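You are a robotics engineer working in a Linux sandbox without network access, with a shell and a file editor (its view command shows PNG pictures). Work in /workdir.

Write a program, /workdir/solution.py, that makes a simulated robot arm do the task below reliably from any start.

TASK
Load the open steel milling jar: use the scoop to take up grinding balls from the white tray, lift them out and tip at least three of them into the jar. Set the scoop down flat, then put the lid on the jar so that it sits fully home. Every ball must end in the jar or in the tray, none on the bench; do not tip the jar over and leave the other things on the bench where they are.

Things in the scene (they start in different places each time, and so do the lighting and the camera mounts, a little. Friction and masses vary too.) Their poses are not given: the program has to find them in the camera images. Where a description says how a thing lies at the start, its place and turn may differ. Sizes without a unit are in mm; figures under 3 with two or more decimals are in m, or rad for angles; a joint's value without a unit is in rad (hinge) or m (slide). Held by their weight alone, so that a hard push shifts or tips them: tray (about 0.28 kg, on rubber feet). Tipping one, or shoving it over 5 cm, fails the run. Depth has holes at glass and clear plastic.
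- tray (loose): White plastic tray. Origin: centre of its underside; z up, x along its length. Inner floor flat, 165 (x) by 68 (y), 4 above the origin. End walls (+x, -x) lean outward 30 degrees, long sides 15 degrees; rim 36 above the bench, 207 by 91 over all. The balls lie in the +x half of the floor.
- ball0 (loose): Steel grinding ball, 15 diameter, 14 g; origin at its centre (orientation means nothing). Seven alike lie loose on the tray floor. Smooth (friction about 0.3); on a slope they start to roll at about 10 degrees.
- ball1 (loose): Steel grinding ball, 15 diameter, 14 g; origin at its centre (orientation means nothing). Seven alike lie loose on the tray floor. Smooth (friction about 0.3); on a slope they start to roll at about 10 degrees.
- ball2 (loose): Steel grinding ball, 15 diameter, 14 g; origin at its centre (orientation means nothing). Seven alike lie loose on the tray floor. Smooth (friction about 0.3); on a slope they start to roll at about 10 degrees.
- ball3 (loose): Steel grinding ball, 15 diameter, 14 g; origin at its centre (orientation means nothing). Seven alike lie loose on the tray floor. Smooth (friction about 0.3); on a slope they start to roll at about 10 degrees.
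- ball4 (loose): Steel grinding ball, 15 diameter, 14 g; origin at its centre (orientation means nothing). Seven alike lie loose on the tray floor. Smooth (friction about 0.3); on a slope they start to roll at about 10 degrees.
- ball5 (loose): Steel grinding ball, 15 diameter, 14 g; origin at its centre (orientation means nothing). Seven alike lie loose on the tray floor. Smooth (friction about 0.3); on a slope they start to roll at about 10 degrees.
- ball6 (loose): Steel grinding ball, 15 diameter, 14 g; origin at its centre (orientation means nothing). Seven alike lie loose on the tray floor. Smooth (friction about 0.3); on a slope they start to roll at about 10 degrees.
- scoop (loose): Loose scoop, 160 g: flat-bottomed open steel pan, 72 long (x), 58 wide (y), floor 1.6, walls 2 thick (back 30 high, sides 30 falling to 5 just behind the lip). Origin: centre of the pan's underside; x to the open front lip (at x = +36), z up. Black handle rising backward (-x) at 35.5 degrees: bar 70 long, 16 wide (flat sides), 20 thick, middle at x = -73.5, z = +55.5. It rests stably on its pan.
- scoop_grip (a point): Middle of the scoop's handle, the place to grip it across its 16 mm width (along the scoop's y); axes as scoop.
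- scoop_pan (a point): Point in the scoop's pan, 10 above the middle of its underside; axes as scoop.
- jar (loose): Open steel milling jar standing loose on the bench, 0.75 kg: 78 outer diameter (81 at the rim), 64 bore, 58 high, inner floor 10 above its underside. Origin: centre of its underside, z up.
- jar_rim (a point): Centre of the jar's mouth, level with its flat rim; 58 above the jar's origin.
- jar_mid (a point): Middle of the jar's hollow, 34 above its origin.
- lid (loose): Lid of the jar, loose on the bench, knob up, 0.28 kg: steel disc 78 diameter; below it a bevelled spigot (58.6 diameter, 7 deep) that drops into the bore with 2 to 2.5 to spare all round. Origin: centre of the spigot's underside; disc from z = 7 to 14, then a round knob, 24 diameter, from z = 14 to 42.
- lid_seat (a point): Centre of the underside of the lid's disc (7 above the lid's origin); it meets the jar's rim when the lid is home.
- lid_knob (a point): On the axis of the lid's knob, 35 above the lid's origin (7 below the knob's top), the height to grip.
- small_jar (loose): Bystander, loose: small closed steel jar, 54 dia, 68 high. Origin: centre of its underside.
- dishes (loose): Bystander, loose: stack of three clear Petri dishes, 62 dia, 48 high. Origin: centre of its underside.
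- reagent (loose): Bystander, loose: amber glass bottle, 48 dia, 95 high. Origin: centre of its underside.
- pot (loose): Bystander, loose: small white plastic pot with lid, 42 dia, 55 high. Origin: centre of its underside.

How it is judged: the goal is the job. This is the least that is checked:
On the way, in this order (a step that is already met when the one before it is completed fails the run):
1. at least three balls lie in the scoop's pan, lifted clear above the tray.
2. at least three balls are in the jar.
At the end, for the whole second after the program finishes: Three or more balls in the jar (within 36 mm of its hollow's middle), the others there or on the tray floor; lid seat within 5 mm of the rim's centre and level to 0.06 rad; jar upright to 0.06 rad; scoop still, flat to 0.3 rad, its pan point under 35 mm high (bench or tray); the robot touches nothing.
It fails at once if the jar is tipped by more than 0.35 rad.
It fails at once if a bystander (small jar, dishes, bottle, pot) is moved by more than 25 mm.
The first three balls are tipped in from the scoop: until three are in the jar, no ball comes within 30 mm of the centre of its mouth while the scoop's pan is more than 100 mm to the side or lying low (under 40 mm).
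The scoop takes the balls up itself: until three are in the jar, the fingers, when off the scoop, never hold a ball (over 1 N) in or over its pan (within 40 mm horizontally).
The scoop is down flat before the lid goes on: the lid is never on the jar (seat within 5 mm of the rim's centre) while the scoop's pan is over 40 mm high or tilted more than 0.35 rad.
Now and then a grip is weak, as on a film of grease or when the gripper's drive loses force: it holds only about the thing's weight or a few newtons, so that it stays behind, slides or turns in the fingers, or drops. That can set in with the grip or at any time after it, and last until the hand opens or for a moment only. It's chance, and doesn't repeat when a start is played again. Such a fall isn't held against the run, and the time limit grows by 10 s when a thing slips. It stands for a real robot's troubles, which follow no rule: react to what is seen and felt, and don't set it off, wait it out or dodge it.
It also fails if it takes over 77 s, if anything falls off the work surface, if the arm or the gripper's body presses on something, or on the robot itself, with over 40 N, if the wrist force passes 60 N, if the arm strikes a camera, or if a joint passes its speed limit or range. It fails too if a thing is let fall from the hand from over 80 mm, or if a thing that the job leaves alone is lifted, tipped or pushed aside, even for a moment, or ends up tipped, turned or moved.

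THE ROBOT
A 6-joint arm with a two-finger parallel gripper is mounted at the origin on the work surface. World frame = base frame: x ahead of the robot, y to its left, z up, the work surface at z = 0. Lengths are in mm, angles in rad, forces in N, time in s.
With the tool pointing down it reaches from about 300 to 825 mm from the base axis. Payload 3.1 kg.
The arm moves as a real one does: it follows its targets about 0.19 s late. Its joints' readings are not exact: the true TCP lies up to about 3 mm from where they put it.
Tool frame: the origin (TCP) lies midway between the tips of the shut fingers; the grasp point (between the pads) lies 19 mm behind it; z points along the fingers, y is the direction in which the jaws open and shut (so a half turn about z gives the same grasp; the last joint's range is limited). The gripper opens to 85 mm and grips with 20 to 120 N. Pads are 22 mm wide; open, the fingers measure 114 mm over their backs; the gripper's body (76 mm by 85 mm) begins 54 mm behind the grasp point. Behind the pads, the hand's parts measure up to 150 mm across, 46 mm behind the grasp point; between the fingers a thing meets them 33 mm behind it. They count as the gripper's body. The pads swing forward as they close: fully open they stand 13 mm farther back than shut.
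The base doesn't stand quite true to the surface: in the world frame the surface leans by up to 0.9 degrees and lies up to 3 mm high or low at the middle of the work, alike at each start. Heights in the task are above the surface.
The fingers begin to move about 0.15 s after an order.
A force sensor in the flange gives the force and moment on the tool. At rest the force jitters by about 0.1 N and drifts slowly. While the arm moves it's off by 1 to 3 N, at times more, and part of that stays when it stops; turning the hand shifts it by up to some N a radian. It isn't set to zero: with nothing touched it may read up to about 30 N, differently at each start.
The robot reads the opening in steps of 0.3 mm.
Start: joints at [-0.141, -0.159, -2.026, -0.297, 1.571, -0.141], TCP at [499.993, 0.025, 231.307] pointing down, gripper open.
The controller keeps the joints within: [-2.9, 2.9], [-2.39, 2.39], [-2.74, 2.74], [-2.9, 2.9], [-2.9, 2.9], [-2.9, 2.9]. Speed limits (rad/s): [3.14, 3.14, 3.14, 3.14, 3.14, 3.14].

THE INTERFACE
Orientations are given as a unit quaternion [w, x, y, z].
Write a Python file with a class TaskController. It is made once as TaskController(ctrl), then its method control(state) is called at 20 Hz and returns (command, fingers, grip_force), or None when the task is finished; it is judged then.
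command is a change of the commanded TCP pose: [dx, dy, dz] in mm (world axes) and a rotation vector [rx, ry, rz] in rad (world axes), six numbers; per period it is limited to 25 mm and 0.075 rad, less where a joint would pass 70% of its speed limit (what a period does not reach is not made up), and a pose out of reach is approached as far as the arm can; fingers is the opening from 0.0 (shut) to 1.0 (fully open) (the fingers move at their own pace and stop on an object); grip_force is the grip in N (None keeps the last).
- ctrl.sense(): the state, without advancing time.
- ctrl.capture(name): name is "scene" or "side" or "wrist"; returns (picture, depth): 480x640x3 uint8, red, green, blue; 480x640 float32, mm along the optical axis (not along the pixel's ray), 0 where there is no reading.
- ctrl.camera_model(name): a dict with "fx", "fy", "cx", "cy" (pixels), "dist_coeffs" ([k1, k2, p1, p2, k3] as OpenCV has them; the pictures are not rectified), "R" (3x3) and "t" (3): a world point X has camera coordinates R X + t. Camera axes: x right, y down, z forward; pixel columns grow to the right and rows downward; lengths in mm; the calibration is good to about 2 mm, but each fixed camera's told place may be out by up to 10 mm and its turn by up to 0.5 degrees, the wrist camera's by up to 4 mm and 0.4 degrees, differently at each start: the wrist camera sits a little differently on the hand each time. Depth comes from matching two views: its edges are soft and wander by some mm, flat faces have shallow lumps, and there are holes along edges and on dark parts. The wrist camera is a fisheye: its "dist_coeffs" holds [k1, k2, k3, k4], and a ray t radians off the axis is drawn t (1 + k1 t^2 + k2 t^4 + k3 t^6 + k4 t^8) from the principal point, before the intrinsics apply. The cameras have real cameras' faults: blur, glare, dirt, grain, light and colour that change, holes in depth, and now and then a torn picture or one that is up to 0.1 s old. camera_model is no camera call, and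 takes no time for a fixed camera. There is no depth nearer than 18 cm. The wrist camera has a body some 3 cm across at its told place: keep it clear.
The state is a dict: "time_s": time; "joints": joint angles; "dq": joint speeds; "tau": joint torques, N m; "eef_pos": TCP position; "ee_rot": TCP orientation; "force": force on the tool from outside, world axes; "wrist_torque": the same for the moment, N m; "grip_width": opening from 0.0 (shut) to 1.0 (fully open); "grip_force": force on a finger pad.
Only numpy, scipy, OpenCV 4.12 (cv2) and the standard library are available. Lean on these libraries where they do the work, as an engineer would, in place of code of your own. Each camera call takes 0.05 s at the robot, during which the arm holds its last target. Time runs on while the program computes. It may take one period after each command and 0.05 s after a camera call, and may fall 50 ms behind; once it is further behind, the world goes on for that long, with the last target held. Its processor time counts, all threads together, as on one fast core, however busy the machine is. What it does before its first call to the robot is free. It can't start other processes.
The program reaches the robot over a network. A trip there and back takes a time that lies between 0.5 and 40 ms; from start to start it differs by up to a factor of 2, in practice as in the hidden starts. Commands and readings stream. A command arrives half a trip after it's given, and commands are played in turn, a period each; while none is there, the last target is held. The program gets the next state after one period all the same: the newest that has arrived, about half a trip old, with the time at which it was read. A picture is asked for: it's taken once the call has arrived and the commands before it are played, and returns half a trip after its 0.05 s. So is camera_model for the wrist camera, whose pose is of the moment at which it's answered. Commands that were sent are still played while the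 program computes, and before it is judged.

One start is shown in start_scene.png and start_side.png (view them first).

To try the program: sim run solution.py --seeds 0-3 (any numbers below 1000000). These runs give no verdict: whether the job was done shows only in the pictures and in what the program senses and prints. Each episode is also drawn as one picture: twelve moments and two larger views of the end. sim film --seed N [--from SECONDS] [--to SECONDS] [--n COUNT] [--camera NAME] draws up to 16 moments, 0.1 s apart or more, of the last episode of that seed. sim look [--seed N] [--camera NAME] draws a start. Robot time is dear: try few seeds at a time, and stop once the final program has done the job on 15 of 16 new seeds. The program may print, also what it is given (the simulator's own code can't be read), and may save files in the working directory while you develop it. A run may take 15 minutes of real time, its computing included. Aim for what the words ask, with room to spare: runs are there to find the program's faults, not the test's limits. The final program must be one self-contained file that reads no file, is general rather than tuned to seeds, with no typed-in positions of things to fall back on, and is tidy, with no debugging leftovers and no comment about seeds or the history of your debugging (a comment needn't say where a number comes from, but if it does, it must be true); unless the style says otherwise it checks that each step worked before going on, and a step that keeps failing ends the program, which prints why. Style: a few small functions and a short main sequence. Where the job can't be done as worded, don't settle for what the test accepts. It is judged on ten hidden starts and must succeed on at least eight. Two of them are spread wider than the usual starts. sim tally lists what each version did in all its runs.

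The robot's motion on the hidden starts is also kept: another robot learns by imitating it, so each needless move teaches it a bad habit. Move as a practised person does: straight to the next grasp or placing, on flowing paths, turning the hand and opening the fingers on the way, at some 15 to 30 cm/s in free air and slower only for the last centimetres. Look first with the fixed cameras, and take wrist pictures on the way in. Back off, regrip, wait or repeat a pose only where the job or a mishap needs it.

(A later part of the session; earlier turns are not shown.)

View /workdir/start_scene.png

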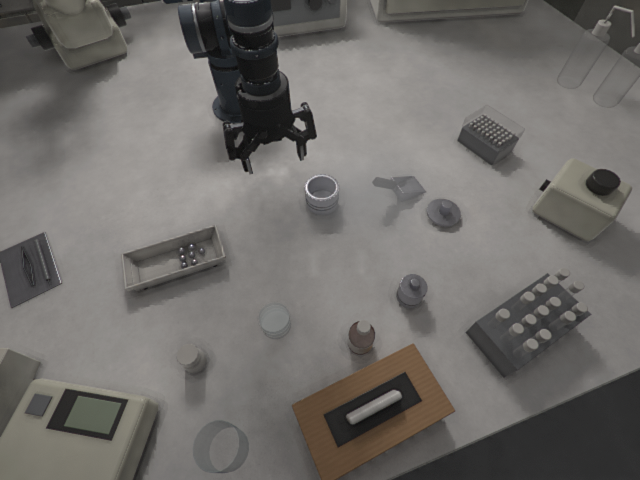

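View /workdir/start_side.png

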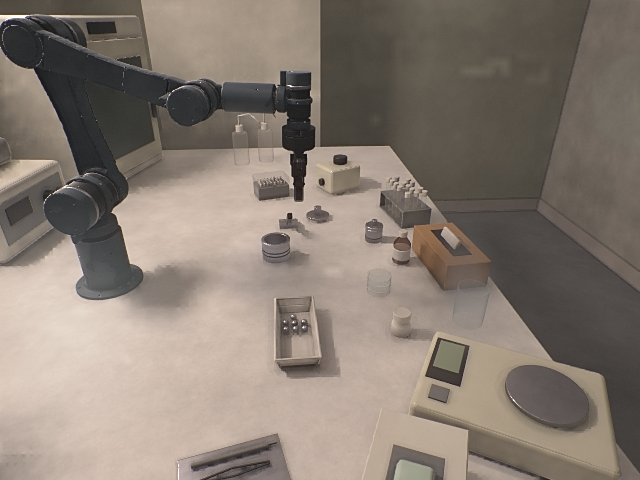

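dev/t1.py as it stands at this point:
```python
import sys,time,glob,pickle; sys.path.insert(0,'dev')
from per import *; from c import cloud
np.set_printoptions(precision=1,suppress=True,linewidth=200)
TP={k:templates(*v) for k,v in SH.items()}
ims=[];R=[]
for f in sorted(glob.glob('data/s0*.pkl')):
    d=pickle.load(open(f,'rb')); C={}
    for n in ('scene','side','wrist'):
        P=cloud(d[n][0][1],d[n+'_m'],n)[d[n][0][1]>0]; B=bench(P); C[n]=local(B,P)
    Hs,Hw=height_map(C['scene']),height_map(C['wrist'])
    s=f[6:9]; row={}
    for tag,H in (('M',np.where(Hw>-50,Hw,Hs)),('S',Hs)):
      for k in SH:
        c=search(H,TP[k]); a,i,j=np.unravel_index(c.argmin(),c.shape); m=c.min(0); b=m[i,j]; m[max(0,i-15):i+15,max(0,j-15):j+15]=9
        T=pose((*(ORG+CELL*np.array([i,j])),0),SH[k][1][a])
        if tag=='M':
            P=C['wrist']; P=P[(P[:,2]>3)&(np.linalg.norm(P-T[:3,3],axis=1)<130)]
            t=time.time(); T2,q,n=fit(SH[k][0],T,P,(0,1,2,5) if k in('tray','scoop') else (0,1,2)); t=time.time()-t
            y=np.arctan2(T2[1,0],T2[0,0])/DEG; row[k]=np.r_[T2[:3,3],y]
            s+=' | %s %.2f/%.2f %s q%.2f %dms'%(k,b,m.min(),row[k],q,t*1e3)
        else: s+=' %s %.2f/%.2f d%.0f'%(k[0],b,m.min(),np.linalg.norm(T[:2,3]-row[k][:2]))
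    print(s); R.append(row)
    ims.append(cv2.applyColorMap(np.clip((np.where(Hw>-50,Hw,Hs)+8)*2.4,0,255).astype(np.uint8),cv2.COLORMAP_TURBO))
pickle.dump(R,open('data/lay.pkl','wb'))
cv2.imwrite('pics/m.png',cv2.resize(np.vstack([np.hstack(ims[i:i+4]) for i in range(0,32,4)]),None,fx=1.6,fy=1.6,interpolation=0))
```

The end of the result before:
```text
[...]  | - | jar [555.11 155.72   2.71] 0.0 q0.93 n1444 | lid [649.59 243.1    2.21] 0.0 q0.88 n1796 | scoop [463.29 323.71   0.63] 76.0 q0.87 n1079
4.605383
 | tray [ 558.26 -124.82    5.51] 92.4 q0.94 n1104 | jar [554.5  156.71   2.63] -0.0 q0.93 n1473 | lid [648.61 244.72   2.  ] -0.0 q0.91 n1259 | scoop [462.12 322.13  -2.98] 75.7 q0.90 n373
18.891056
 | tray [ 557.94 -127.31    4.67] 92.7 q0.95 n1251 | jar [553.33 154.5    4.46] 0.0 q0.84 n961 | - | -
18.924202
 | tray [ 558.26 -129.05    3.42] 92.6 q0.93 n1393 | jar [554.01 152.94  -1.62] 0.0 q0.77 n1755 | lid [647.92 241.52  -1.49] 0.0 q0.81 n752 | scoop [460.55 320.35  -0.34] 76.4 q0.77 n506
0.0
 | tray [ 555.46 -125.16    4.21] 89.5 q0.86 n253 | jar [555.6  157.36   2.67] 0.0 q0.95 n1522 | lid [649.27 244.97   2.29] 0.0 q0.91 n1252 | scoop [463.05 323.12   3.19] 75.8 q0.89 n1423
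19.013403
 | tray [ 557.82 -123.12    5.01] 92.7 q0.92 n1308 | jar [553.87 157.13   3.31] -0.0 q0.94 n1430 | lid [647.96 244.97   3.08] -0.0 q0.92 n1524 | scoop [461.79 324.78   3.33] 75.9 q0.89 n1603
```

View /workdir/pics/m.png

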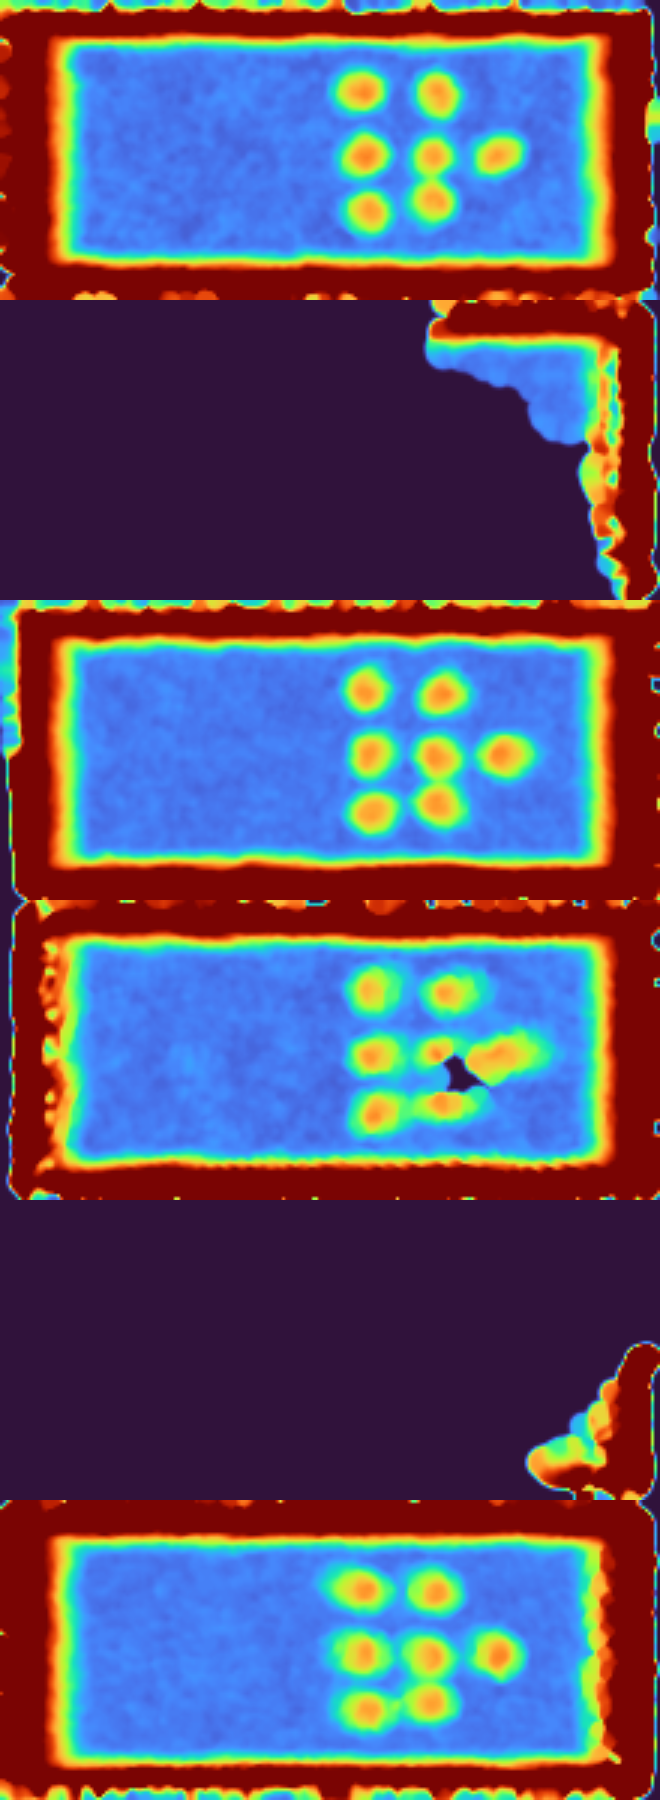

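```bash
cd /workdir; cat > solution.py <<'E'
"""Scoop grinding balls from the tray into the milling jar, then put the lid on.

Poses are 4x4 matrices, lengths mm, angles rad. Everything that moves the robot is a
generator that yields one command per period.
"""
from collections import deque

import cv2
import numpy as np
from scipy import fft, ndimage
from scipy.optimize import least_squares
from scipy.spatial.transform import Rotation

DEG = np.pi / 180
PERIOD = 0.05
inv = np.linalg.inv


def pose(p=(0, 0, 0), yaw=0.0, pitch=0.0, roll=0.0):
    T = np.eye(4)
    T[:3, :3] = Rotation.from_euler("ZYX", [yaw, pitch, roll]).as_matrix()
    T[:3, 3] = p
    return T


def to_vector(T):
    return np.r_[T[:3, 3], Rotation.from_matrix(T[:3, :3]).as_rotvec()]


def to_pose(v):
    T = np.eye(4)
    T[:3, :3] = Rotation.from_rotvec(v[3:]).as_matrix()
    T[:3, 3] = v[:3]
    return T


def local(T, points):
    return (points - T[:3, 3]) @ T[:3, :3]


def heading(T):
    return np.arctan2(T[1, 0], T[0, 0])


def raised(T, dz):
    return pose((0, 0, dz)) @ T


def at_height(T, z):
    return raised(T, z - T[2, 3])


def between(A, B, count):
    """Evenly spaced poses after A, ending at B."""
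    turn = to_vector(B @ inv(A))[3:]
    for u in np.arange(1, count + 1) / count:
        T = to_pose(np.r_[0, 0, 0, u * turn]) @ A
        T[:3, 3] = (1 - u) * A[:3, 3] + u * B[:3, 3]
        yield T


# ---------------------------------------------------------------- the things' shapes

DOWN = pose(roll=np.pi)
HANDLE = pose((-73.5, 0, 55.5), pitch=35.5 * DEG)
LIP = pose((36, 0, 0))
SCOOP_GRIP = pose((-73.5, 0, 55.5), pitch=-20 * DEG) @ DOWN @ pose((0, 0, 9))
LID_GRIP = pose((0, 0, 19)) @ DOWN


def solid(*sides):
    """Signed distance to a convex solid, given the distances to its sides."""
    d = np.array(sides)
    return np.sqrt((np.maximum(d, 0) ** 2).sum(0)) + np.minimum(d.max(0), 0)


def jar_shape(p):
    r, z = np.hypot(p[:, 0], p[:, 1]), p[:, 2]
    return np.minimum.reduce([solid(abs(r - 35.5) - 3.5, abs(z - 29) - 29),
                              solid(abs(r - 36.25) - 4.25, abs(z - 55) - 3),
                              solid(r - 39, abs(z - 5) - 5)])


def lid_shape(p):
    r, z = np.hypot(p[:, 0], p[:, 1]), p[:, 2]
    return np.minimum(solid(r - 39, abs(z - 10.5) - 3.5), solid(r - 12, abs(z - 28) - 14))


def tray_shape(p):
    x, y, z = abs(p[:, 0]), abs(p[:, 1]), p[:, 2]
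    wall = np.maximum((x - 82.5) * np.cos(30 * DEG) - (z - 4) * np.sin(30 * DEG),
                      (y - 34) * np.cos(15 * DEG) - (z - 4) * np.sin(15 * DEG))
    return np.minimum(solid(abs(wall - 1.25) - 1.25, abs(z - 18) - 18),
                      solid(wall - 2.5, abs(z - 2) - 2))


def scoop_shape(p):
    x, y, z = p[:, 0], abs(p[:, 1]), p[:, 2]
    h = local(HANDLE, p)
    top = np.maximum(z - 30, 0.94 * (z - 5 + 0.37 * (x - 34)))
    return np.minimum.reduce([solid(abs(x) - 36, y - 29, abs(z - 0.8) - 0.8),
                              solid(abs(x + 35) - 1, y - 29, abs(z - 15) - 15),
                              solid(abs(x) - 36, abs(y - 28) - 1, -z, top),
                              solid(abs(h[:, 0]) - 35, y - 8, abs(h[:, 2]) - 10)])


SHAPES = {"tray": tray_shape, "jar": jar_shape, "lid": lid_shape, "scoop": scoop_shape}
HEADINGS = {"tray": np.arange(0, 180, 6) * DEG, "jar": [0.0], "lid": [0.0],
            "scoop": np.arange(0, 360, 10) * DEG}
ON_BENCH = {"tray": [0, 1, 5], "jar": [0, 1], "lid": [0, 1], "scoop": [0, 1, 5]}

# ---------------------------------------------------------------- perception

CELL, CORNER, GRID = 4.0, np.array([180.0, -576.0]), (180, 288)


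def fit(name, T, points, free, scales=(4.0, 1.0)):
    """Move T along its `free` axes to put the shape on the points.

    Returns the pose and the share of the points around the shape that lie on it.
    """
    shape = SHAPES[name]
    points = points[(abs(points - T[:3, 3]) < 130).all(1)]
    points = points[::max(1, len(points) // 5000)]

    def moved(v):
        d = np.zeros(6)
        d[free] = v
        return T @ to_pose(d / [1, 1, 1, 50, 50, 50])

    for scale in scales:
        near = points[shape(local(T, points)) < 3 * scale + 1]
        if len(near) < 100:
            return T, 0.0
        near = near[::max(1, len(near) // 700)]
        T = moved(least_squares(lambda v: shape(local(moved(v), near)), np.zeros(len(free)),
                                loss="cauchy", f_scale=scale, ftol=1e-3, max_nfev=10).x)
    gap = abs(shape(local(T, points)))
    return T, (gap < 2).sum() / max((gap < 10).sum(), 100)


def bench_frame(points):
    """Frame of the work surface: the world frame, leaned and lifted onto it."""
    p = points[::40]
    p = p[(abs(p[:, 2]) < 25) & (p[:, 0] > 200) & (np.hypot(p[:, 0], p[:, 1]) < 825)]
    A, plane = np.c_[p[:, :2], np.ones(len(p))], np.array([0, 0, np.median(p[:, 2])])
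    for tolerance in (10, 5, 3, 2):
        on = abs(p[:, 2] - A @ plane) < tolerance
        plane = np.linalg.lstsq(A[on], p[on, 2], rcond=None)[0]
    return pose((0, 0, plane[2]), pitch=-plane[0], roll=plane[1])


def cells(points):
    return tuple(np.clip(np.round((points[:, :2] - CORNER) / CELL).astype(int), 0, np.subtract(GRID, 1)).T)


def height_map(points):
    """Greatest height in each cell of the bench; NaN where nothing was seen."""
    points = points[abs(points[:, 2] - 50) < 70]
    heights = np.full(GRID, np.nan)
    np.fmax.at(heights, cells(points), points[:, 2])
    return heights


def templates(name):
    """Spectra of the thing's height map at each of its headings."""
    xy, z = np.arange(-120, 121, 2.0), np.arange(0, 90, 2.0)
    grid = np.stack(np.meshgrid(xy, xy, z, indexing="ij"), -1)
    top = np.where(SHAPES[name](grid.reshape(-1, 3)).reshape(grid.shape[:3]) < 1, z, 0).max(2)
    spectra = []
    for yaw in HEADINGS[name]:
        t = ndimage.maximum_filter(ndimage.rotate(top, yaw / DEG, reshape=False, order=0), 2)[::2, ::2]
        around, t = ndimage.binary_dilation(t > 0, iterations=3), ndimage.gaussian_filter(t, 1)
        kernel = np.zeros((3, *GRID), np.float32)
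        kernel[:, :61, :61] = np.array([around, -2 * t, t * t]) / (t * t).sum()
        spectra.append(np.conj(fft.rfft2(np.roll(kernel, (-30, -30), (1, 2)))))
    return np.array(spectra)


def candidates(name, spectra, heights, count=3):
    """The places, best first, where the height map differs least from the templates."""
    seen = np.isfinite(heights).astype(float)
    h = ndimage.gaussian_filter(np.nan_to_num(heights), 1) / (ndimage.gaussian_filter(seen, 1) + 1e-6)
    terms = np.array([seen * h * h, seen * h, 0.6 + 0.4 * seen], np.float32)
    costs = fft.irfft2((spectra * fft.rfft2(terms)).sum(1), GRID)
    best = costs.min(0)
    for _ in range(count):
        i, j = np.unravel_index(best.argmin(), GRID)
        best[max(i - 10, 0):i + 10, max(j - 10, 0):j + 10] = np.inf
        yield pose((*(CORNER + CELL * np.array([i, j])), 0), HEADINGS[name][costs[:, i, j].argmin()])


def balls_in(name, T, points):
    """Centres (in the thing's frame) of the balls that lie on its floor."""
    floor, inside = {"tray": (4, lambda x, y: (abs(x) < 84) & (abs(y) < 33)),
                     "scoop": (1.6, lambda x, y: (abs(x - 4) < 35) & (abs(y) < 24)),
                     "jar": (10, lambda x, y: np.hypot(x, y) < 29)}[name]
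    p = local(T, points[(abs(points - T[:3, 3]) < 100).all(1)])
    p = p[inside(p[:, 0], p[:, 1]) & (abs(p[:, 2] - floor - 13) < 5)]
    return ball_centres(p[SHAPES[name](p) > 3], floor)


def ball_centres(p, floor):
    """Each point on a ball's cap votes for a centre; the strongest peaks are the balls."""
    centres = []
    if len(p):
        corner = p[:, :2].min(0) - 5
        i = np.round(p[:, :2] - corner).astype(int)
        votes = np.zeros(i.max(0) + 6, np.float32)
        np.add.at(votes, tuple(i.T), p[:, 2] - floor - 8)
        votes = cv2.GaussianBlur(votes, (0, 0), 2.5)
        while votes.max() > 0.6:
            i, j = np.unravel_index(votes.argmax(), votes.shape)
            centres.append([*(corner + [i, j]), floor + 7.5])
            cv2.circle(votes, (int(j), int(i)), 11, 0, -1)
    return np.reshape(centres, (-1, 3))


class View:
    """One depth picture as world points, with the work surface that it shows."""

    def __init__(self, points, hand=None):
        self.hand = hand
        self.bench = bench_frame(points)
        self.points = points
        self.things = points[(points - self.bench[:3, 3]) @ self.bench[:3, 2] > 3]

    def heights(self):
        return height_map(local(self.bench, self.points))

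    def refine(self, name, T):
        guess = self.bench @ pose((*local(self.bench, T[:3, 3])[:2], 0), heading(T))
        return fit(name, guess, self.things, ON_BENCH[name])


# ---------------------------------------------------------------- the robot

class Mishap(Exception):
    """A step did not work."""


class Robot:
    START = pose((499.993, 0.025, 231.307)) @ DOWN
    NEUTRAL = pose(yaw=60 * DEG) @ DOWN
    SMOOTHING = 7

    def __init__(self, ctrl):
        self.ctrl = ctrl
        self.state = None
        self.rays = {}
        self.mount = None
        self.fingers, self.grip = 1.0, 60.0
        self.holding = None
        self.tool = np.eye(4)
        self.target = self.START
        self.plan(self.START)

    def hand(self):
        T = pose(self.state["eef_pos"])
        T[:3, :3] = Rotation.from_quat(self.state["ee_rot"], scalar_first=True).as_matrix()
        return T

    def look(self, camera="wrist"):
        model = self.ctrl.camera_model(camera)
        depth = self.ctrl.capture(camera)[1].ravel()
        if camera not in self.rays:
            K = np.array([[model["fx"], 0, model["cx"]], [0, model["fy"], model["cy"]], [0, 0, 1]])
            pixels = np.dstack(np.meshgrid(np.arange(640.0), np.arange(480.0))).reshape(-1, 1, 2)
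            undistort = cv2.fisheye.undistortPoints if camera == "wrist" else cv2.undistortPoints
            rays = undistort(pixels, K, np.array(model["dist_coeffs"], float))[:, 0]
            self.rays[camera] = np.c_[rays, np.ones(len(rays))]
        T, hand = np.eye(4), None
        T[:3, :3], T[:3, 3] = model["R"], model["t"]
        if camera == "wrist":
            if self.mount is None:
                self.mount, self.shift = T @ self.hand(), np.eye(4)
            hand = inv(T) @ self.mount
            T = self.mount @ self.shift @ inv(hand)
        return View(local(T, self.rays[camera][depth > 0] * depth[depth > 0, None]), hand)

    def plan(self, hand):
        """Start planning afresh from a hand pose."""
        self.planned = hand
        self.recent = deque([to_vector(hand @ inv(self.NEUTRAL))] * self.SMOOTHING, self.SMOOTHING)

    def step(self, hand):
        """One period: command the running mean of the planned poses, which rounds the corners."""
        self.planned = hand
        self.recent.append(to_vector(hand @ inv(self.NEUTRAL)))
        target = to_pose(np.mean(self.recent, 0)) @ self.NEUTRAL
        command = np.r_[target[:3, 3] - self.target[:3, 3], to_vector(target @ inv(self.target))[3:]]
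        self.target = target
        yield command, self.fingers, self.grip
        if self.holding and self.state["grip_width"] < 0.08:
            raise Mishap(f"the {self.holding} left the fingers")

    def wait(self, seconds):
        for _ in range(round(seconds / PERIOD)):
            yield from self.step(self.planned)

    def path(self, goal, speed, turn):
        start = self.planned @ self.tool
        shift = np.linalg.norm(goal[:3, 3] - start[:3, 3])
        angle = np.linalg.norm(to_vector(goal @ inv(start))[3:])
        count = int(np.ceil(max(shift / speed, angle / turn) / PERIOD))
        return [T @ inv(self.tool) for T in between(start, goal, count)]

    def move(self, *goals, speed=260, turn=1.3):
        """Take the tool frame through the goals; the next move flows on from this one."""
        for goal in goals:
            for hand in self.path(goal, speed, turn):
                yield from self.step(hand)

    def touch(self, goal, speed=25, force=2.5):
        """Lower the tool towards the goal until it meets something; returns whether it did."""
        readings = []
        for hand in self.path(goal, speed, 1.0) + [goal @ inv(self.tool)] * 10:
            readings.append(self.state["force"][2])
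            if readings[-1] - np.median(readings[-12:]) > force:
                self.plan(at_height(self.planned, self.hand()[2, 3]))
                return True
            yield from self.step(hand)
        return False

    def grasp(self, name, width):
        yield from self.wait(0.3)
        self.fingers = 0.0
        for _ in range(24):
            yield from self.wait(PERIOD)
            if self.state["grip_force"] > 0.6 * self.grip:
                break
        if abs(self.state["grip_width"] * 85 - width) > 4:
            raise Mishap(f"the fingers missed the {name}")
        self.holding = name

    def release(self, opening):
        self.holding, self.tool, self.fingers = None, np.eye(4), opening / 85
        yield from self.wait(0.2)


# ---------------------------------------------------------------- the job

PAN = (-115, 20, 48)


class TaskController:
    def __init__(self, ctrl):
        self.spectra = {name: templates(name) for name in SHAPES}
        self.robot = Robot(ctrl)
        self.at = {}
        self.commands = self.run()

    def control(self, state):
        self.robot.state = state
        return next(self.commands, None)

    def run(self):
        try:
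            self.survey(SHAPES)
            self.rest = self.at["scoop"]
            yield from self.pick_scoop()
            yield from self.scoop_balls()
            yield from self.pour()
            yield from self.put_scoop_down()
            yield from self.pick_lid()
            yield from self.put_lid_on()
        except Mishap as error:
            print("Stopped:", error)

    def survey(self, names):
        scene, wrist = self.robot.look("scene"), self.robot.look()
        self.heights = wrist.heights()
        self.heights = np.where(np.isnan(self.heights), scene.heights(), self.heights)
        for name in names:
            for guess in candidates(name, self.spectra[name], self.heights):
                T, share = wrist.refine(name, guess)
                print(name, to_vector(T).round(2), share)
                if share > 0.55:
                    self.at[name] = T
                    break
            else:
                raise Mishap(f"the {name} is not to be seen")
        if balls_in("tray", self.at["tray"], wrist.things)[:, 0].sum() < 0:
            self.at["tray"] = self.at["tray"] @ pose(yaw=np.pi)

    def tallest(self, frames, footprint):
        back, front, side = footprint
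        x, y = np.meshgrid(np.arange(back, front + 1, CELL), np.arange(-side, side + 1, CELL))
        box = np.c_[x.ravel(), y.ravel(), np.zeros(x.size)]
        return max(np.nan_to_num(self.heights[cells(local(inv(T), box))]).max() for T in frames)

    def carry(self, goal, footprint, margin, lowest=0):
        """Take the tool up, over what stands in the way, to above the goal."""
        start = self.robot.planned @ self.robot.tool
        z = max(self.tallest([start, *between(start, goal, 16)], footprint) + margin, lowest)
        yield from self.robot.move(at_height(start, max(z, start[2, 3])), at_height(goal, z))

    def relocate(self, name, view):
        T, share = view.refine(name, self.at[name])
        print(name, (T[:3, 3] - self.at[name][:3, 3]).round(1), round((heading(T) - heading(self.at[name])) / DEG, 1), round(share, 2))
        if share < 0.45:
            raise Mishap(f"the {name} is not where it was")
        self.at[name] = T
        return T

    def check_scoop(self, view):
        """Measure how the scoop sits in the hand; returns the number of balls in its pan."""
        robot = self.robot
        expected = view.hand @ robot.tool @ inv(LIP)
        T, share = fit("scoop", expected, view.things, [0, 1, 2, 4])
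        count = len(balls_in("scoop", T, view.things))
        print("in hand", to_vector(SCOOP_GRIP @ inv(view.hand) @ T).round(3), round(share, 2), count)
        if share < 0.4:
            raise Mishap("the scoop turned in the fingers")
        robot.tool = inv(view.hand) @ T @ LIP
        return count

    def pick_scoop(self):
        robot = self.robot
        robot.fingers = 0.5
        grip = self.at["scoop"] @ SCOOP_GRIP
        yield from robot.move(raised(grip, 90))
        yield from robot.move(raised(grip, 25), speed=130)
        grip = self.relocate("scoop", robot.look()) @ SCOOP_GRIP
        yield from robot.move(grip, speed=100)
        yield from robot.grasp("scoop", 16)
        robot.tool = inv(SCOOP_GRIP) @ LIP
        self.check_scoop(robot.look())
        robot.shift = pose((0, robot.tool[1, 3], 0)) @ robot.shift
        robot.tool[1, 3] = 0

    def scoop_balls(self):
        robot = self.robot

        def lip(x, z, pitch):
            return self.at["tray"] @ pose((x, 0, 4 + z), pitch=pitch * DEG)

        yield from self.carry(lip(-4, 0, 8), PAN, 20)
        yield from robot.move(lip(-4, 35, 8), speed=130)
        view = robot.look()
        self.check_scoop(view)
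        self.relocate("tray", view)
        yield from robot.move(lip(-4, 6, 8), speed=80)
        if not (yield from robot.touch(lip(-4, -8, 8))):
            raise Mishap("the scoop did not meet the tray's floor")
        z = local(self.at["tray"], (robot.planned @ robot.tool)[:3, 3])[2] - 4
        print("floor", z)
        yield from robot.move(lip(65, z, 5), speed=90)
        yield from robot.move(lip(82, z, 3), speed=45)
        yield from robot.move(lip(92, z + 18, -13), speed=45)
        yield from robot.move(lip(95, 65, -14), speed=130)
        self.check_scoop(robot.look())

    def pour(self):
        robot = self.robot
        now = heading(robot.planned @ robot.tool)

        def lip(yaw, z, pitch):
            return self.at["jar"] @ pose((0, 0, 58 + z), yaw - heading(self.at["jar"])) @ pose((-14, 0, 0), pitch=pitch * DEG)

        yaws = now + np.array([0, -10, 10, -20, 20, -30, -40, -50]) * DEG
        yaw = min(yaws, key=lambda a: max(self.tallest([lip(a, 0, 0)], PAN), 63))
        yield from self.carry(lip(yaw, 0, -14), PAN, 35)
        yield from robot.move(lip(yaw, 18, -4), speed=60, turn=0.5)
        yield from robot.wait(0.15)
        view = robot.look()
        self.check_scoop(view)
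        self.relocate("jar", view)
        yield from robot.move(lip(yaw, 5, 7), speed=50, turn=0.6)
        yield from robot.move(lip(yaw, 5, 26), turn=0.3)
        yield from robot.wait(0.7)
        view = robot.look()
        self.check_scoop(view)
        print("in jar", len(balls_in("jar", self.at["jar"], view.things)))

    def put_scoop_down(self):
        robot = self.robot
        goal = self.rest @ LIP
        yield from self.carry(goal, PAN, 20)
        yield from robot.move(raised(goal, 25), speed=160)
        yield from robot.move(raised(goal, 5), speed=80)
        yield from robot.touch(raised(goal, -8))
        yield from robot.release(42)

    def pick_lid(self):
        robot = self.robot
        now = heading(robot.planned)
        yaws = now + np.array([0, -20, 20, -40, 40, -60, -80]) * DEG
        grips = [pose(yaw=a - heading(self.at["lid"])) @ LID_GRIP for a in yaws]
        turn = min(grips, key=lambda G: max(self.tallest([self.at["lid"] @ G], (-45, 45, 80)), 63))
        yield from self.carry(self.at["lid"] @ turn, (-25, 25, 45), 20)
        yield from robot.move(raised(self.at["lid"] @ turn, 35), speed=120)
        grip = self.relocate("lid", robot.look()) @ turn
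        yield from robot.move(grip, speed=100)
        yield from robot.grasp("lid", 24)
        robot.tool = inv(robot.hand()) @ self.at["lid"] @ turn @ inv(LID_GRIP)
        robot.tool[1, 3] = 0
        print("lid in hand", to_vector(robot.tool))

    def put_lid_on(self):
        robot = self.robot
        yaw = heading(robot.planned @ robot.tool)

        def seat(z):
            return self.at["jar"] @ pose((0, 0, 51 + z), yaw - heading(self.at["jar"]))

        yield from self.carry(seat(0), (-55, 55, 55), 20, 105)
        yield from robot.move(seat(32), speed=70)
        yield from robot.wait(0.15)
        self.relocate("jar", robot.look())
        yield from robot.move(seat(10), speed=60)
        touched = yield from robot.touch(seat(-6))
        print("lid", touched, local(seat(0), (robot.hand() @ robot.tool)[:3, 3]))
        yield from robot.release(50)
        yield from robot.move(raised(robot.planned, 70), speed=200)
        yield from robot.wait(0.5)
        view = robot.look()
        T, share = fit("lid", seat(0), view.things, [0, 1, 2, 3, 4])
        print(to_vector(inv(seat(0)) @ T), share, local(view.bench, T[:3, 3]))
E
cat > dev/mk.py <<'E'
# builds dev/run.py = solution.py + logging (+ optional extra file)
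import sys
s=open('/workdir/solution.py').read()
s+='''

import pickle, os, time, traceback
_Base=TaskController
class _Tap:
    def __init__(s,c,o): s.c=c; s.o=o
    def sense(s): return s.c.sense()
    def camera_model(s,n):
        s.m=s.c.camera_model(n); return s.m
    def capture(s,n):
        r=s.c.capture(n); s.o.pics.append((s.o.robot.state,n,r,s.m)); return r
class TaskController(_Base):
    def __init__(s,c):
        s.pics=[]; s.log=[]
        super().__init__(_Tap(c,s))
    def control(s,st):
        try: r=super().control(st)
        except Exception:
            traceback.print_exc(); print(traceback.format_exc()); r=None
        g=s.commands; names=[]
        while g is not None and hasattr(g,'gi_code'): names.append(g.gi_code.co_name); g=g.gi_yieldfrom
        s.log.append((st,s.robot.target.copy(),s.robot.tool.copy(),names,r))
        if r is None:
            f='/workdir/data/r%d.pkl'%os.getpid(); pickle.dump((s.log,s.pics,s.at),open(f,'wb')); print('LOG',f)
        return r
'''
for f in sys.argv[1:]: s+=open(f).read()
open('/workdir/dev/run.py','w').write(s)
E
cat > dev/go.sh <<'E'
#!/bin/bash
cd /workdir; S=$1; shift; python3 dev/mk.py "$@"; sim run dev/run.py --seeds $S | tee data/out.txt
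awk '/^seed [0-9]+:/{s=$2} /LOG/{print s,$2}' data/out.txt | tr -d : | while read s f; do mv $f data/L$s.pkl; done
E
chmod +x dev/go.sh
cat > dev/t3.py <<'E'
import sys,time,glob,pickle; sys.path.insert(0,'.')
import numpy as np, solution as S
class Fake:
    def camera_model(s,n): return s.d[n+'_m']
    def capture(s,n): return s.d[n][0]
c=Fake(); t=S.TaskController(c)
for f in sorted(glob.glob('data/s0*.pkl')):
    c.d=pickle.load(open(f,'rb')); t.robot.state=c.d['st']
    w=t.robot.look(); sc=t.robot.look('scene'); H=w.heights(); H=np.where(np.isnan(H),sc.heights(),H); o=f[6:9]
    for n in S.SHAPES:
        r=[w.refine(n,g) for g in S.candidates(n,t.spectra[n],H)]
        o+=' | '+n+' '+' '.join('%.2f'%x[1] for x in r)+' sc %.2f'%sc.refine(n,r[0][0])[1]
        if n=='tray': b=S.balls_in('tray',r[0][0],w.things); o+=' balls %d minx %.0f'%(len(b),b[:,0].min())
    print(o)
t.robot.rays={}
t0=time.process_time(); t.survey(S.SHAPES); print(time.process_time()-t0)
t0=time.process_time(); w=t.robot.look(); print(time.process_time()-t0)
t0=time.process_time(); w.refine('tray',t.at['tray']); print(time.process_time()-t0)
E
OMP_NUM_THREADS=1 OPENBLAS_NUM_THREADS=1 python3 dev/t3.py
```

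```text
000 | tray 0.89 0.83 0.73 sc 0.67 balls 7 minx 17 | jar 0.96 0.21 0.24 sc 0.63 | lid 0.91 0.28 0.29 sc 0.62 | scoop 0.88 0.31 0.39 sc 0.69
001 | tray 0.88 0.72 0.80 sc 0.69 balls 7 minx 14 | jar 0.98 0.26 0.29 sc 0.71 | lid 0.91 0.35 0.33 sc 0.65 | scoop 0.89 0.47 0.28 sc 0.54
002 | tray 0.91 0.78 0.82 sc 0.67 balls 7 minx 13 | jar 0.97 0.26 0.27 sc 0.60 | lid 0.90 0.30 0.33 sc 0.62 | scoop 0.94 0.39 0.00 sc 0.57
003 | tray 0.91 0.81 0.78 sc 0.65 balls 7 minx 13 | jar 0.97 0.25 0.24 sc 0.68 | lid 0.92 0.28 0.31 sc 0.68 | scoop 0.89 0.44 0.40 sc 0.61
004 | tray 0.88 0.75 0.80 sc 0.72 balls 7 minx 14 | jar 0.96 0.27 0.28 sc 0.58 | lid 0.92 0.31 0.32 sc 0.68 | scoop 0.87 0.42 0.38 sc 0.52
005 | tray 0.91 0.80 0.79 sc 0.68 balls 7 minx 11 | jar 0.97 0.27 0.24 sc 0.71 | lid 0.91 0.29 0.29 sc 0.55 | scoop 0.91 0.35 0.23 sc 0.62
006 | tray 0.88 0.73 0.65 sc 0.67 balls 7 minx 13 | jar 0.95 0.26 0.28 sc 0.71 | lid 0.91 0.30 0.35 sc 0.65 | scoop 0.91 0.32 0.27 sc 0.61
007 | tray 0.90 0.75 0.82 sc 0.71 balls 7 minx 14 | jar 0.95 0.23 0.26 sc 0.63 | lid 0.92 0.55 0.33 sc 0.65 | scoop 0.91 0.42 0.38 sc 0.60
008 | tray 0.87 0.79 0.74 sc 0.71 balls 7 minx 13 | jar 0.97 0.24 0.28 sc 0.74 | lid 0.92 0.36 0.29 sc 0.66 | scoop 0.91 0.34 0.27 sc 0.60
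009 | tray 0.88 0.75 0.80 sc 0.68 balls 7 minx 16 | jar 0.97 0.27 0.30 sc 0.60 | lid 0.88 0.48 0.32 sc 0.57 | scoop 0.90 0.37 0.35 sc 0.58
010 | tray 0.89 0.73 0.82 sc 0.69 balls 7 minx 17 | jar 0.97 0.27 0.28 sc 0.70 | lid 0.90 0.29 0.33 sc 0.64 | scoop 0.88 0.37 0.35 sc 0.56
011 | tray 0.90 0.82 0.75 sc 0.68 balls 7 minx 13 | jar 0.95 0.24 0.26 sc 0.64 | lid 0.93 0.29 0.30 sc 0.66 | scoop 0.89 0.40 0.27 sc 0.54
012 | tray 0.90 0.78 0.80 sc 0.71 balls 7 minx 13 | jar 0.96 0.26 0.25 sc 0.72 | lid 0.92 0.25 0.27 sc 0.65 | scoop 0.86 0.43 0.86 sc 0.55
013 | tray 0.92 0.79 0.82 sc 0.68 balls 7 minx 12 | jar 0.97 0.24 0.24 sc 0.60 | lid 0.93 0.29 0.30 sc 0.65 | scoop 0.92 0.37 0.35 sc 0.53
014 | tray 0.90 0.82 0.77 sc 0.70 balls 7 minx 15 | jar 0.94 0.25 0.27 sc 0.60 | lid 0.91 0.30 0.27 sc 0.66 | scoop 0.87 0.40 0.38 sc 0.59
015 | tray 0.89 0.73 0.80 sc 0.71 balls 7 minx 15 | jar 0.97 0.23 0.26 sc 0.70 | lid 0.90 0.29 0.30 sc 0.59 | scoop 0.90 0.35 0.27 sc 0.59
016 | tray 0.89 0.76 0.82 sc 0.70 balls 7 minx 14 | jar 0.96 0.23 0.26 sc 0.67 | lid 0.91 0.29 0.30 sc 0.64 | scoop 0.87 0.00 0.38 sc 0.49
017 | tray 0.86 0.79 0.63 sc 0.74 balls 7 minx 13 | jar 0.95 0.25 0.29 sc 0.70 | lid 0.91 0.33 0.22 sc 0.61 | scoop 0.92 0.39 0.42 sc 0.61
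018 | tray 0.89 0.75 0.81 sc 0.71 balls 7 minx 17 | jar 0.97 0.23 0.26 sc 0.69 | lid 0.91 0.31 0.32 sc 0.69 | scoop 0.91 0.41 0.39 sc 0.57
019 | tray 0.89 0.82 0.75 sc 0.72 balls 7 minx 13 | jar 0.95 0.21 0.26 sc 0.65 | lid 0.92 0.31 0.32 sc 0.68 | scoop 0.89 0.36 0.38 sc 0.61
020 | tray 0.88 0.79 0.66 sc 0.71 balls 7 minx 15 | jar 0.97 0.26 0.27 sc 0.67 | lid 0.90 0.30 0.30 sc 0.67 | scoop 0.87 0.36 0.39 sc 0.57
021 | tray 0.90 0.81 0.74 sc 0.67 balls 7 minx 14 | jar 0.96 0.24 0.27 sc 0.59 | lid 0.91 0.30 0.31 sc 0.54 | scoop 0.88 0.34 0.26 sc 0.59
022 | tray 0.88 0.75 0.65 sc 0.67 balls 7 minx 15 | jar 0.96 0.26 0.29 sc 0.63 | lid 0.90 0.64 0.27 sc 0.59 | scoop 0.87 0.34 0.36 sc 0.60
023 | tray 0.90 0.76 0.82 sc 0.69 balls 7 minx 16 | jar 0.97 0.25 0.27 sc 0.62 | lid 0.91 0.31 0.31 sc 0.61 | scoop 0.92 0.37 0.36 sc 0.63
024 | tray 0.89 0.77 0.82 sc 0.72 balls 7 minx 14 | jar 0.95 0.21 0.24 sc 0.63 | lid 0.91 0.27 0.31 sc 0.60 | scoop 0.89 0.36 0.37 sc 0.50
025 | tray 0.88 0.82 0.72 sc 0.69 balls 7 minx 14 | jar 0.96 0.22 0.26 sc 0.58 | lid 0.91 0.31 0.31 sc 0.65 | scoop 0.90 0.39 0.29 sc 0.60
026 | tray 0.89 0.77 0.78 sc 0.70 balls 7 minx 13 | jar 0.97 0.29 0.28 sc 0.64 | lid 0.91 0.26 0.29 sc 0.67 | scoop 0.89 0.42 0.00 sc 0.57
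027 | tray 0.90 0.76 0.81 sc 0.72 balls 7 minx 13 | jar 0.96 0.24 0.26 sc 0.68 | lid 0.91 0.30 0.29 sc 0.67 | scoop 0.87 0.38 0.37 sc 0.54
028 | tray 0.92 0.78 0.81 sc 0.68 balls 7 minx 12 | jar 0.97 0.26 0.23 sc 0.63 | lid 0.93 0.28 0.28 sc 0.68 | scoop 0.87 0.30 0.00 sc 0.59
029 | tray 0.91 0.79 0.80 sc 0.67 balls 7 minx 13 | jar 0.94 0.26 0.25 sc 0.72 | lid 0.93 0.31 0.32 sc 0.65 | scoop 0.88 0.33 0.38 sc 0.55
030 | tray 0.87 0.75 0.79 sc 0.71 balls 7 minx 13 | jar 0.96 0.21 0.29 sc 0.71 | lid 0.92 0.30 0.34 sc 0.63 | scoop 0.89 0.30 0.38 sc 0.59
031 | tray 0.90 0.77 0.81 sc 0.70 balls 7 minx 14 | jar 0.97 0.25 0.26 sc 0.62 | lid 0.92 0.29 0.30 sc 0.68 | scoop 0.88 0.40 0.26 sc 0.59
tray [ 6.3935e+02 -2.0029e+02  4.3700e+00 -1.0000e-02  1.0000e-02  1.5600e+00] 0.9018336729023894
jar [ 6.9057e+02  1.1754e+02  2.3000e-01 -1.0000e-02 -0.0000e+00 -0.0000e+00] 0.9690935490562124
lid [ 6.4400e+02  2.5082e+02 -1.6900e+00 -1.0000e-02 -0.0000e+00 -0.0000e+00] 0.9170323095333067
scoop [ 4.8439e+02  3.1941e+02 -3.0300e+00 -1.0000e-02  1.0000e-02  1.6700e+00] 0.8752759381898455
0.15893288800000072
0.01083267699999979
0.0054435349999995
```

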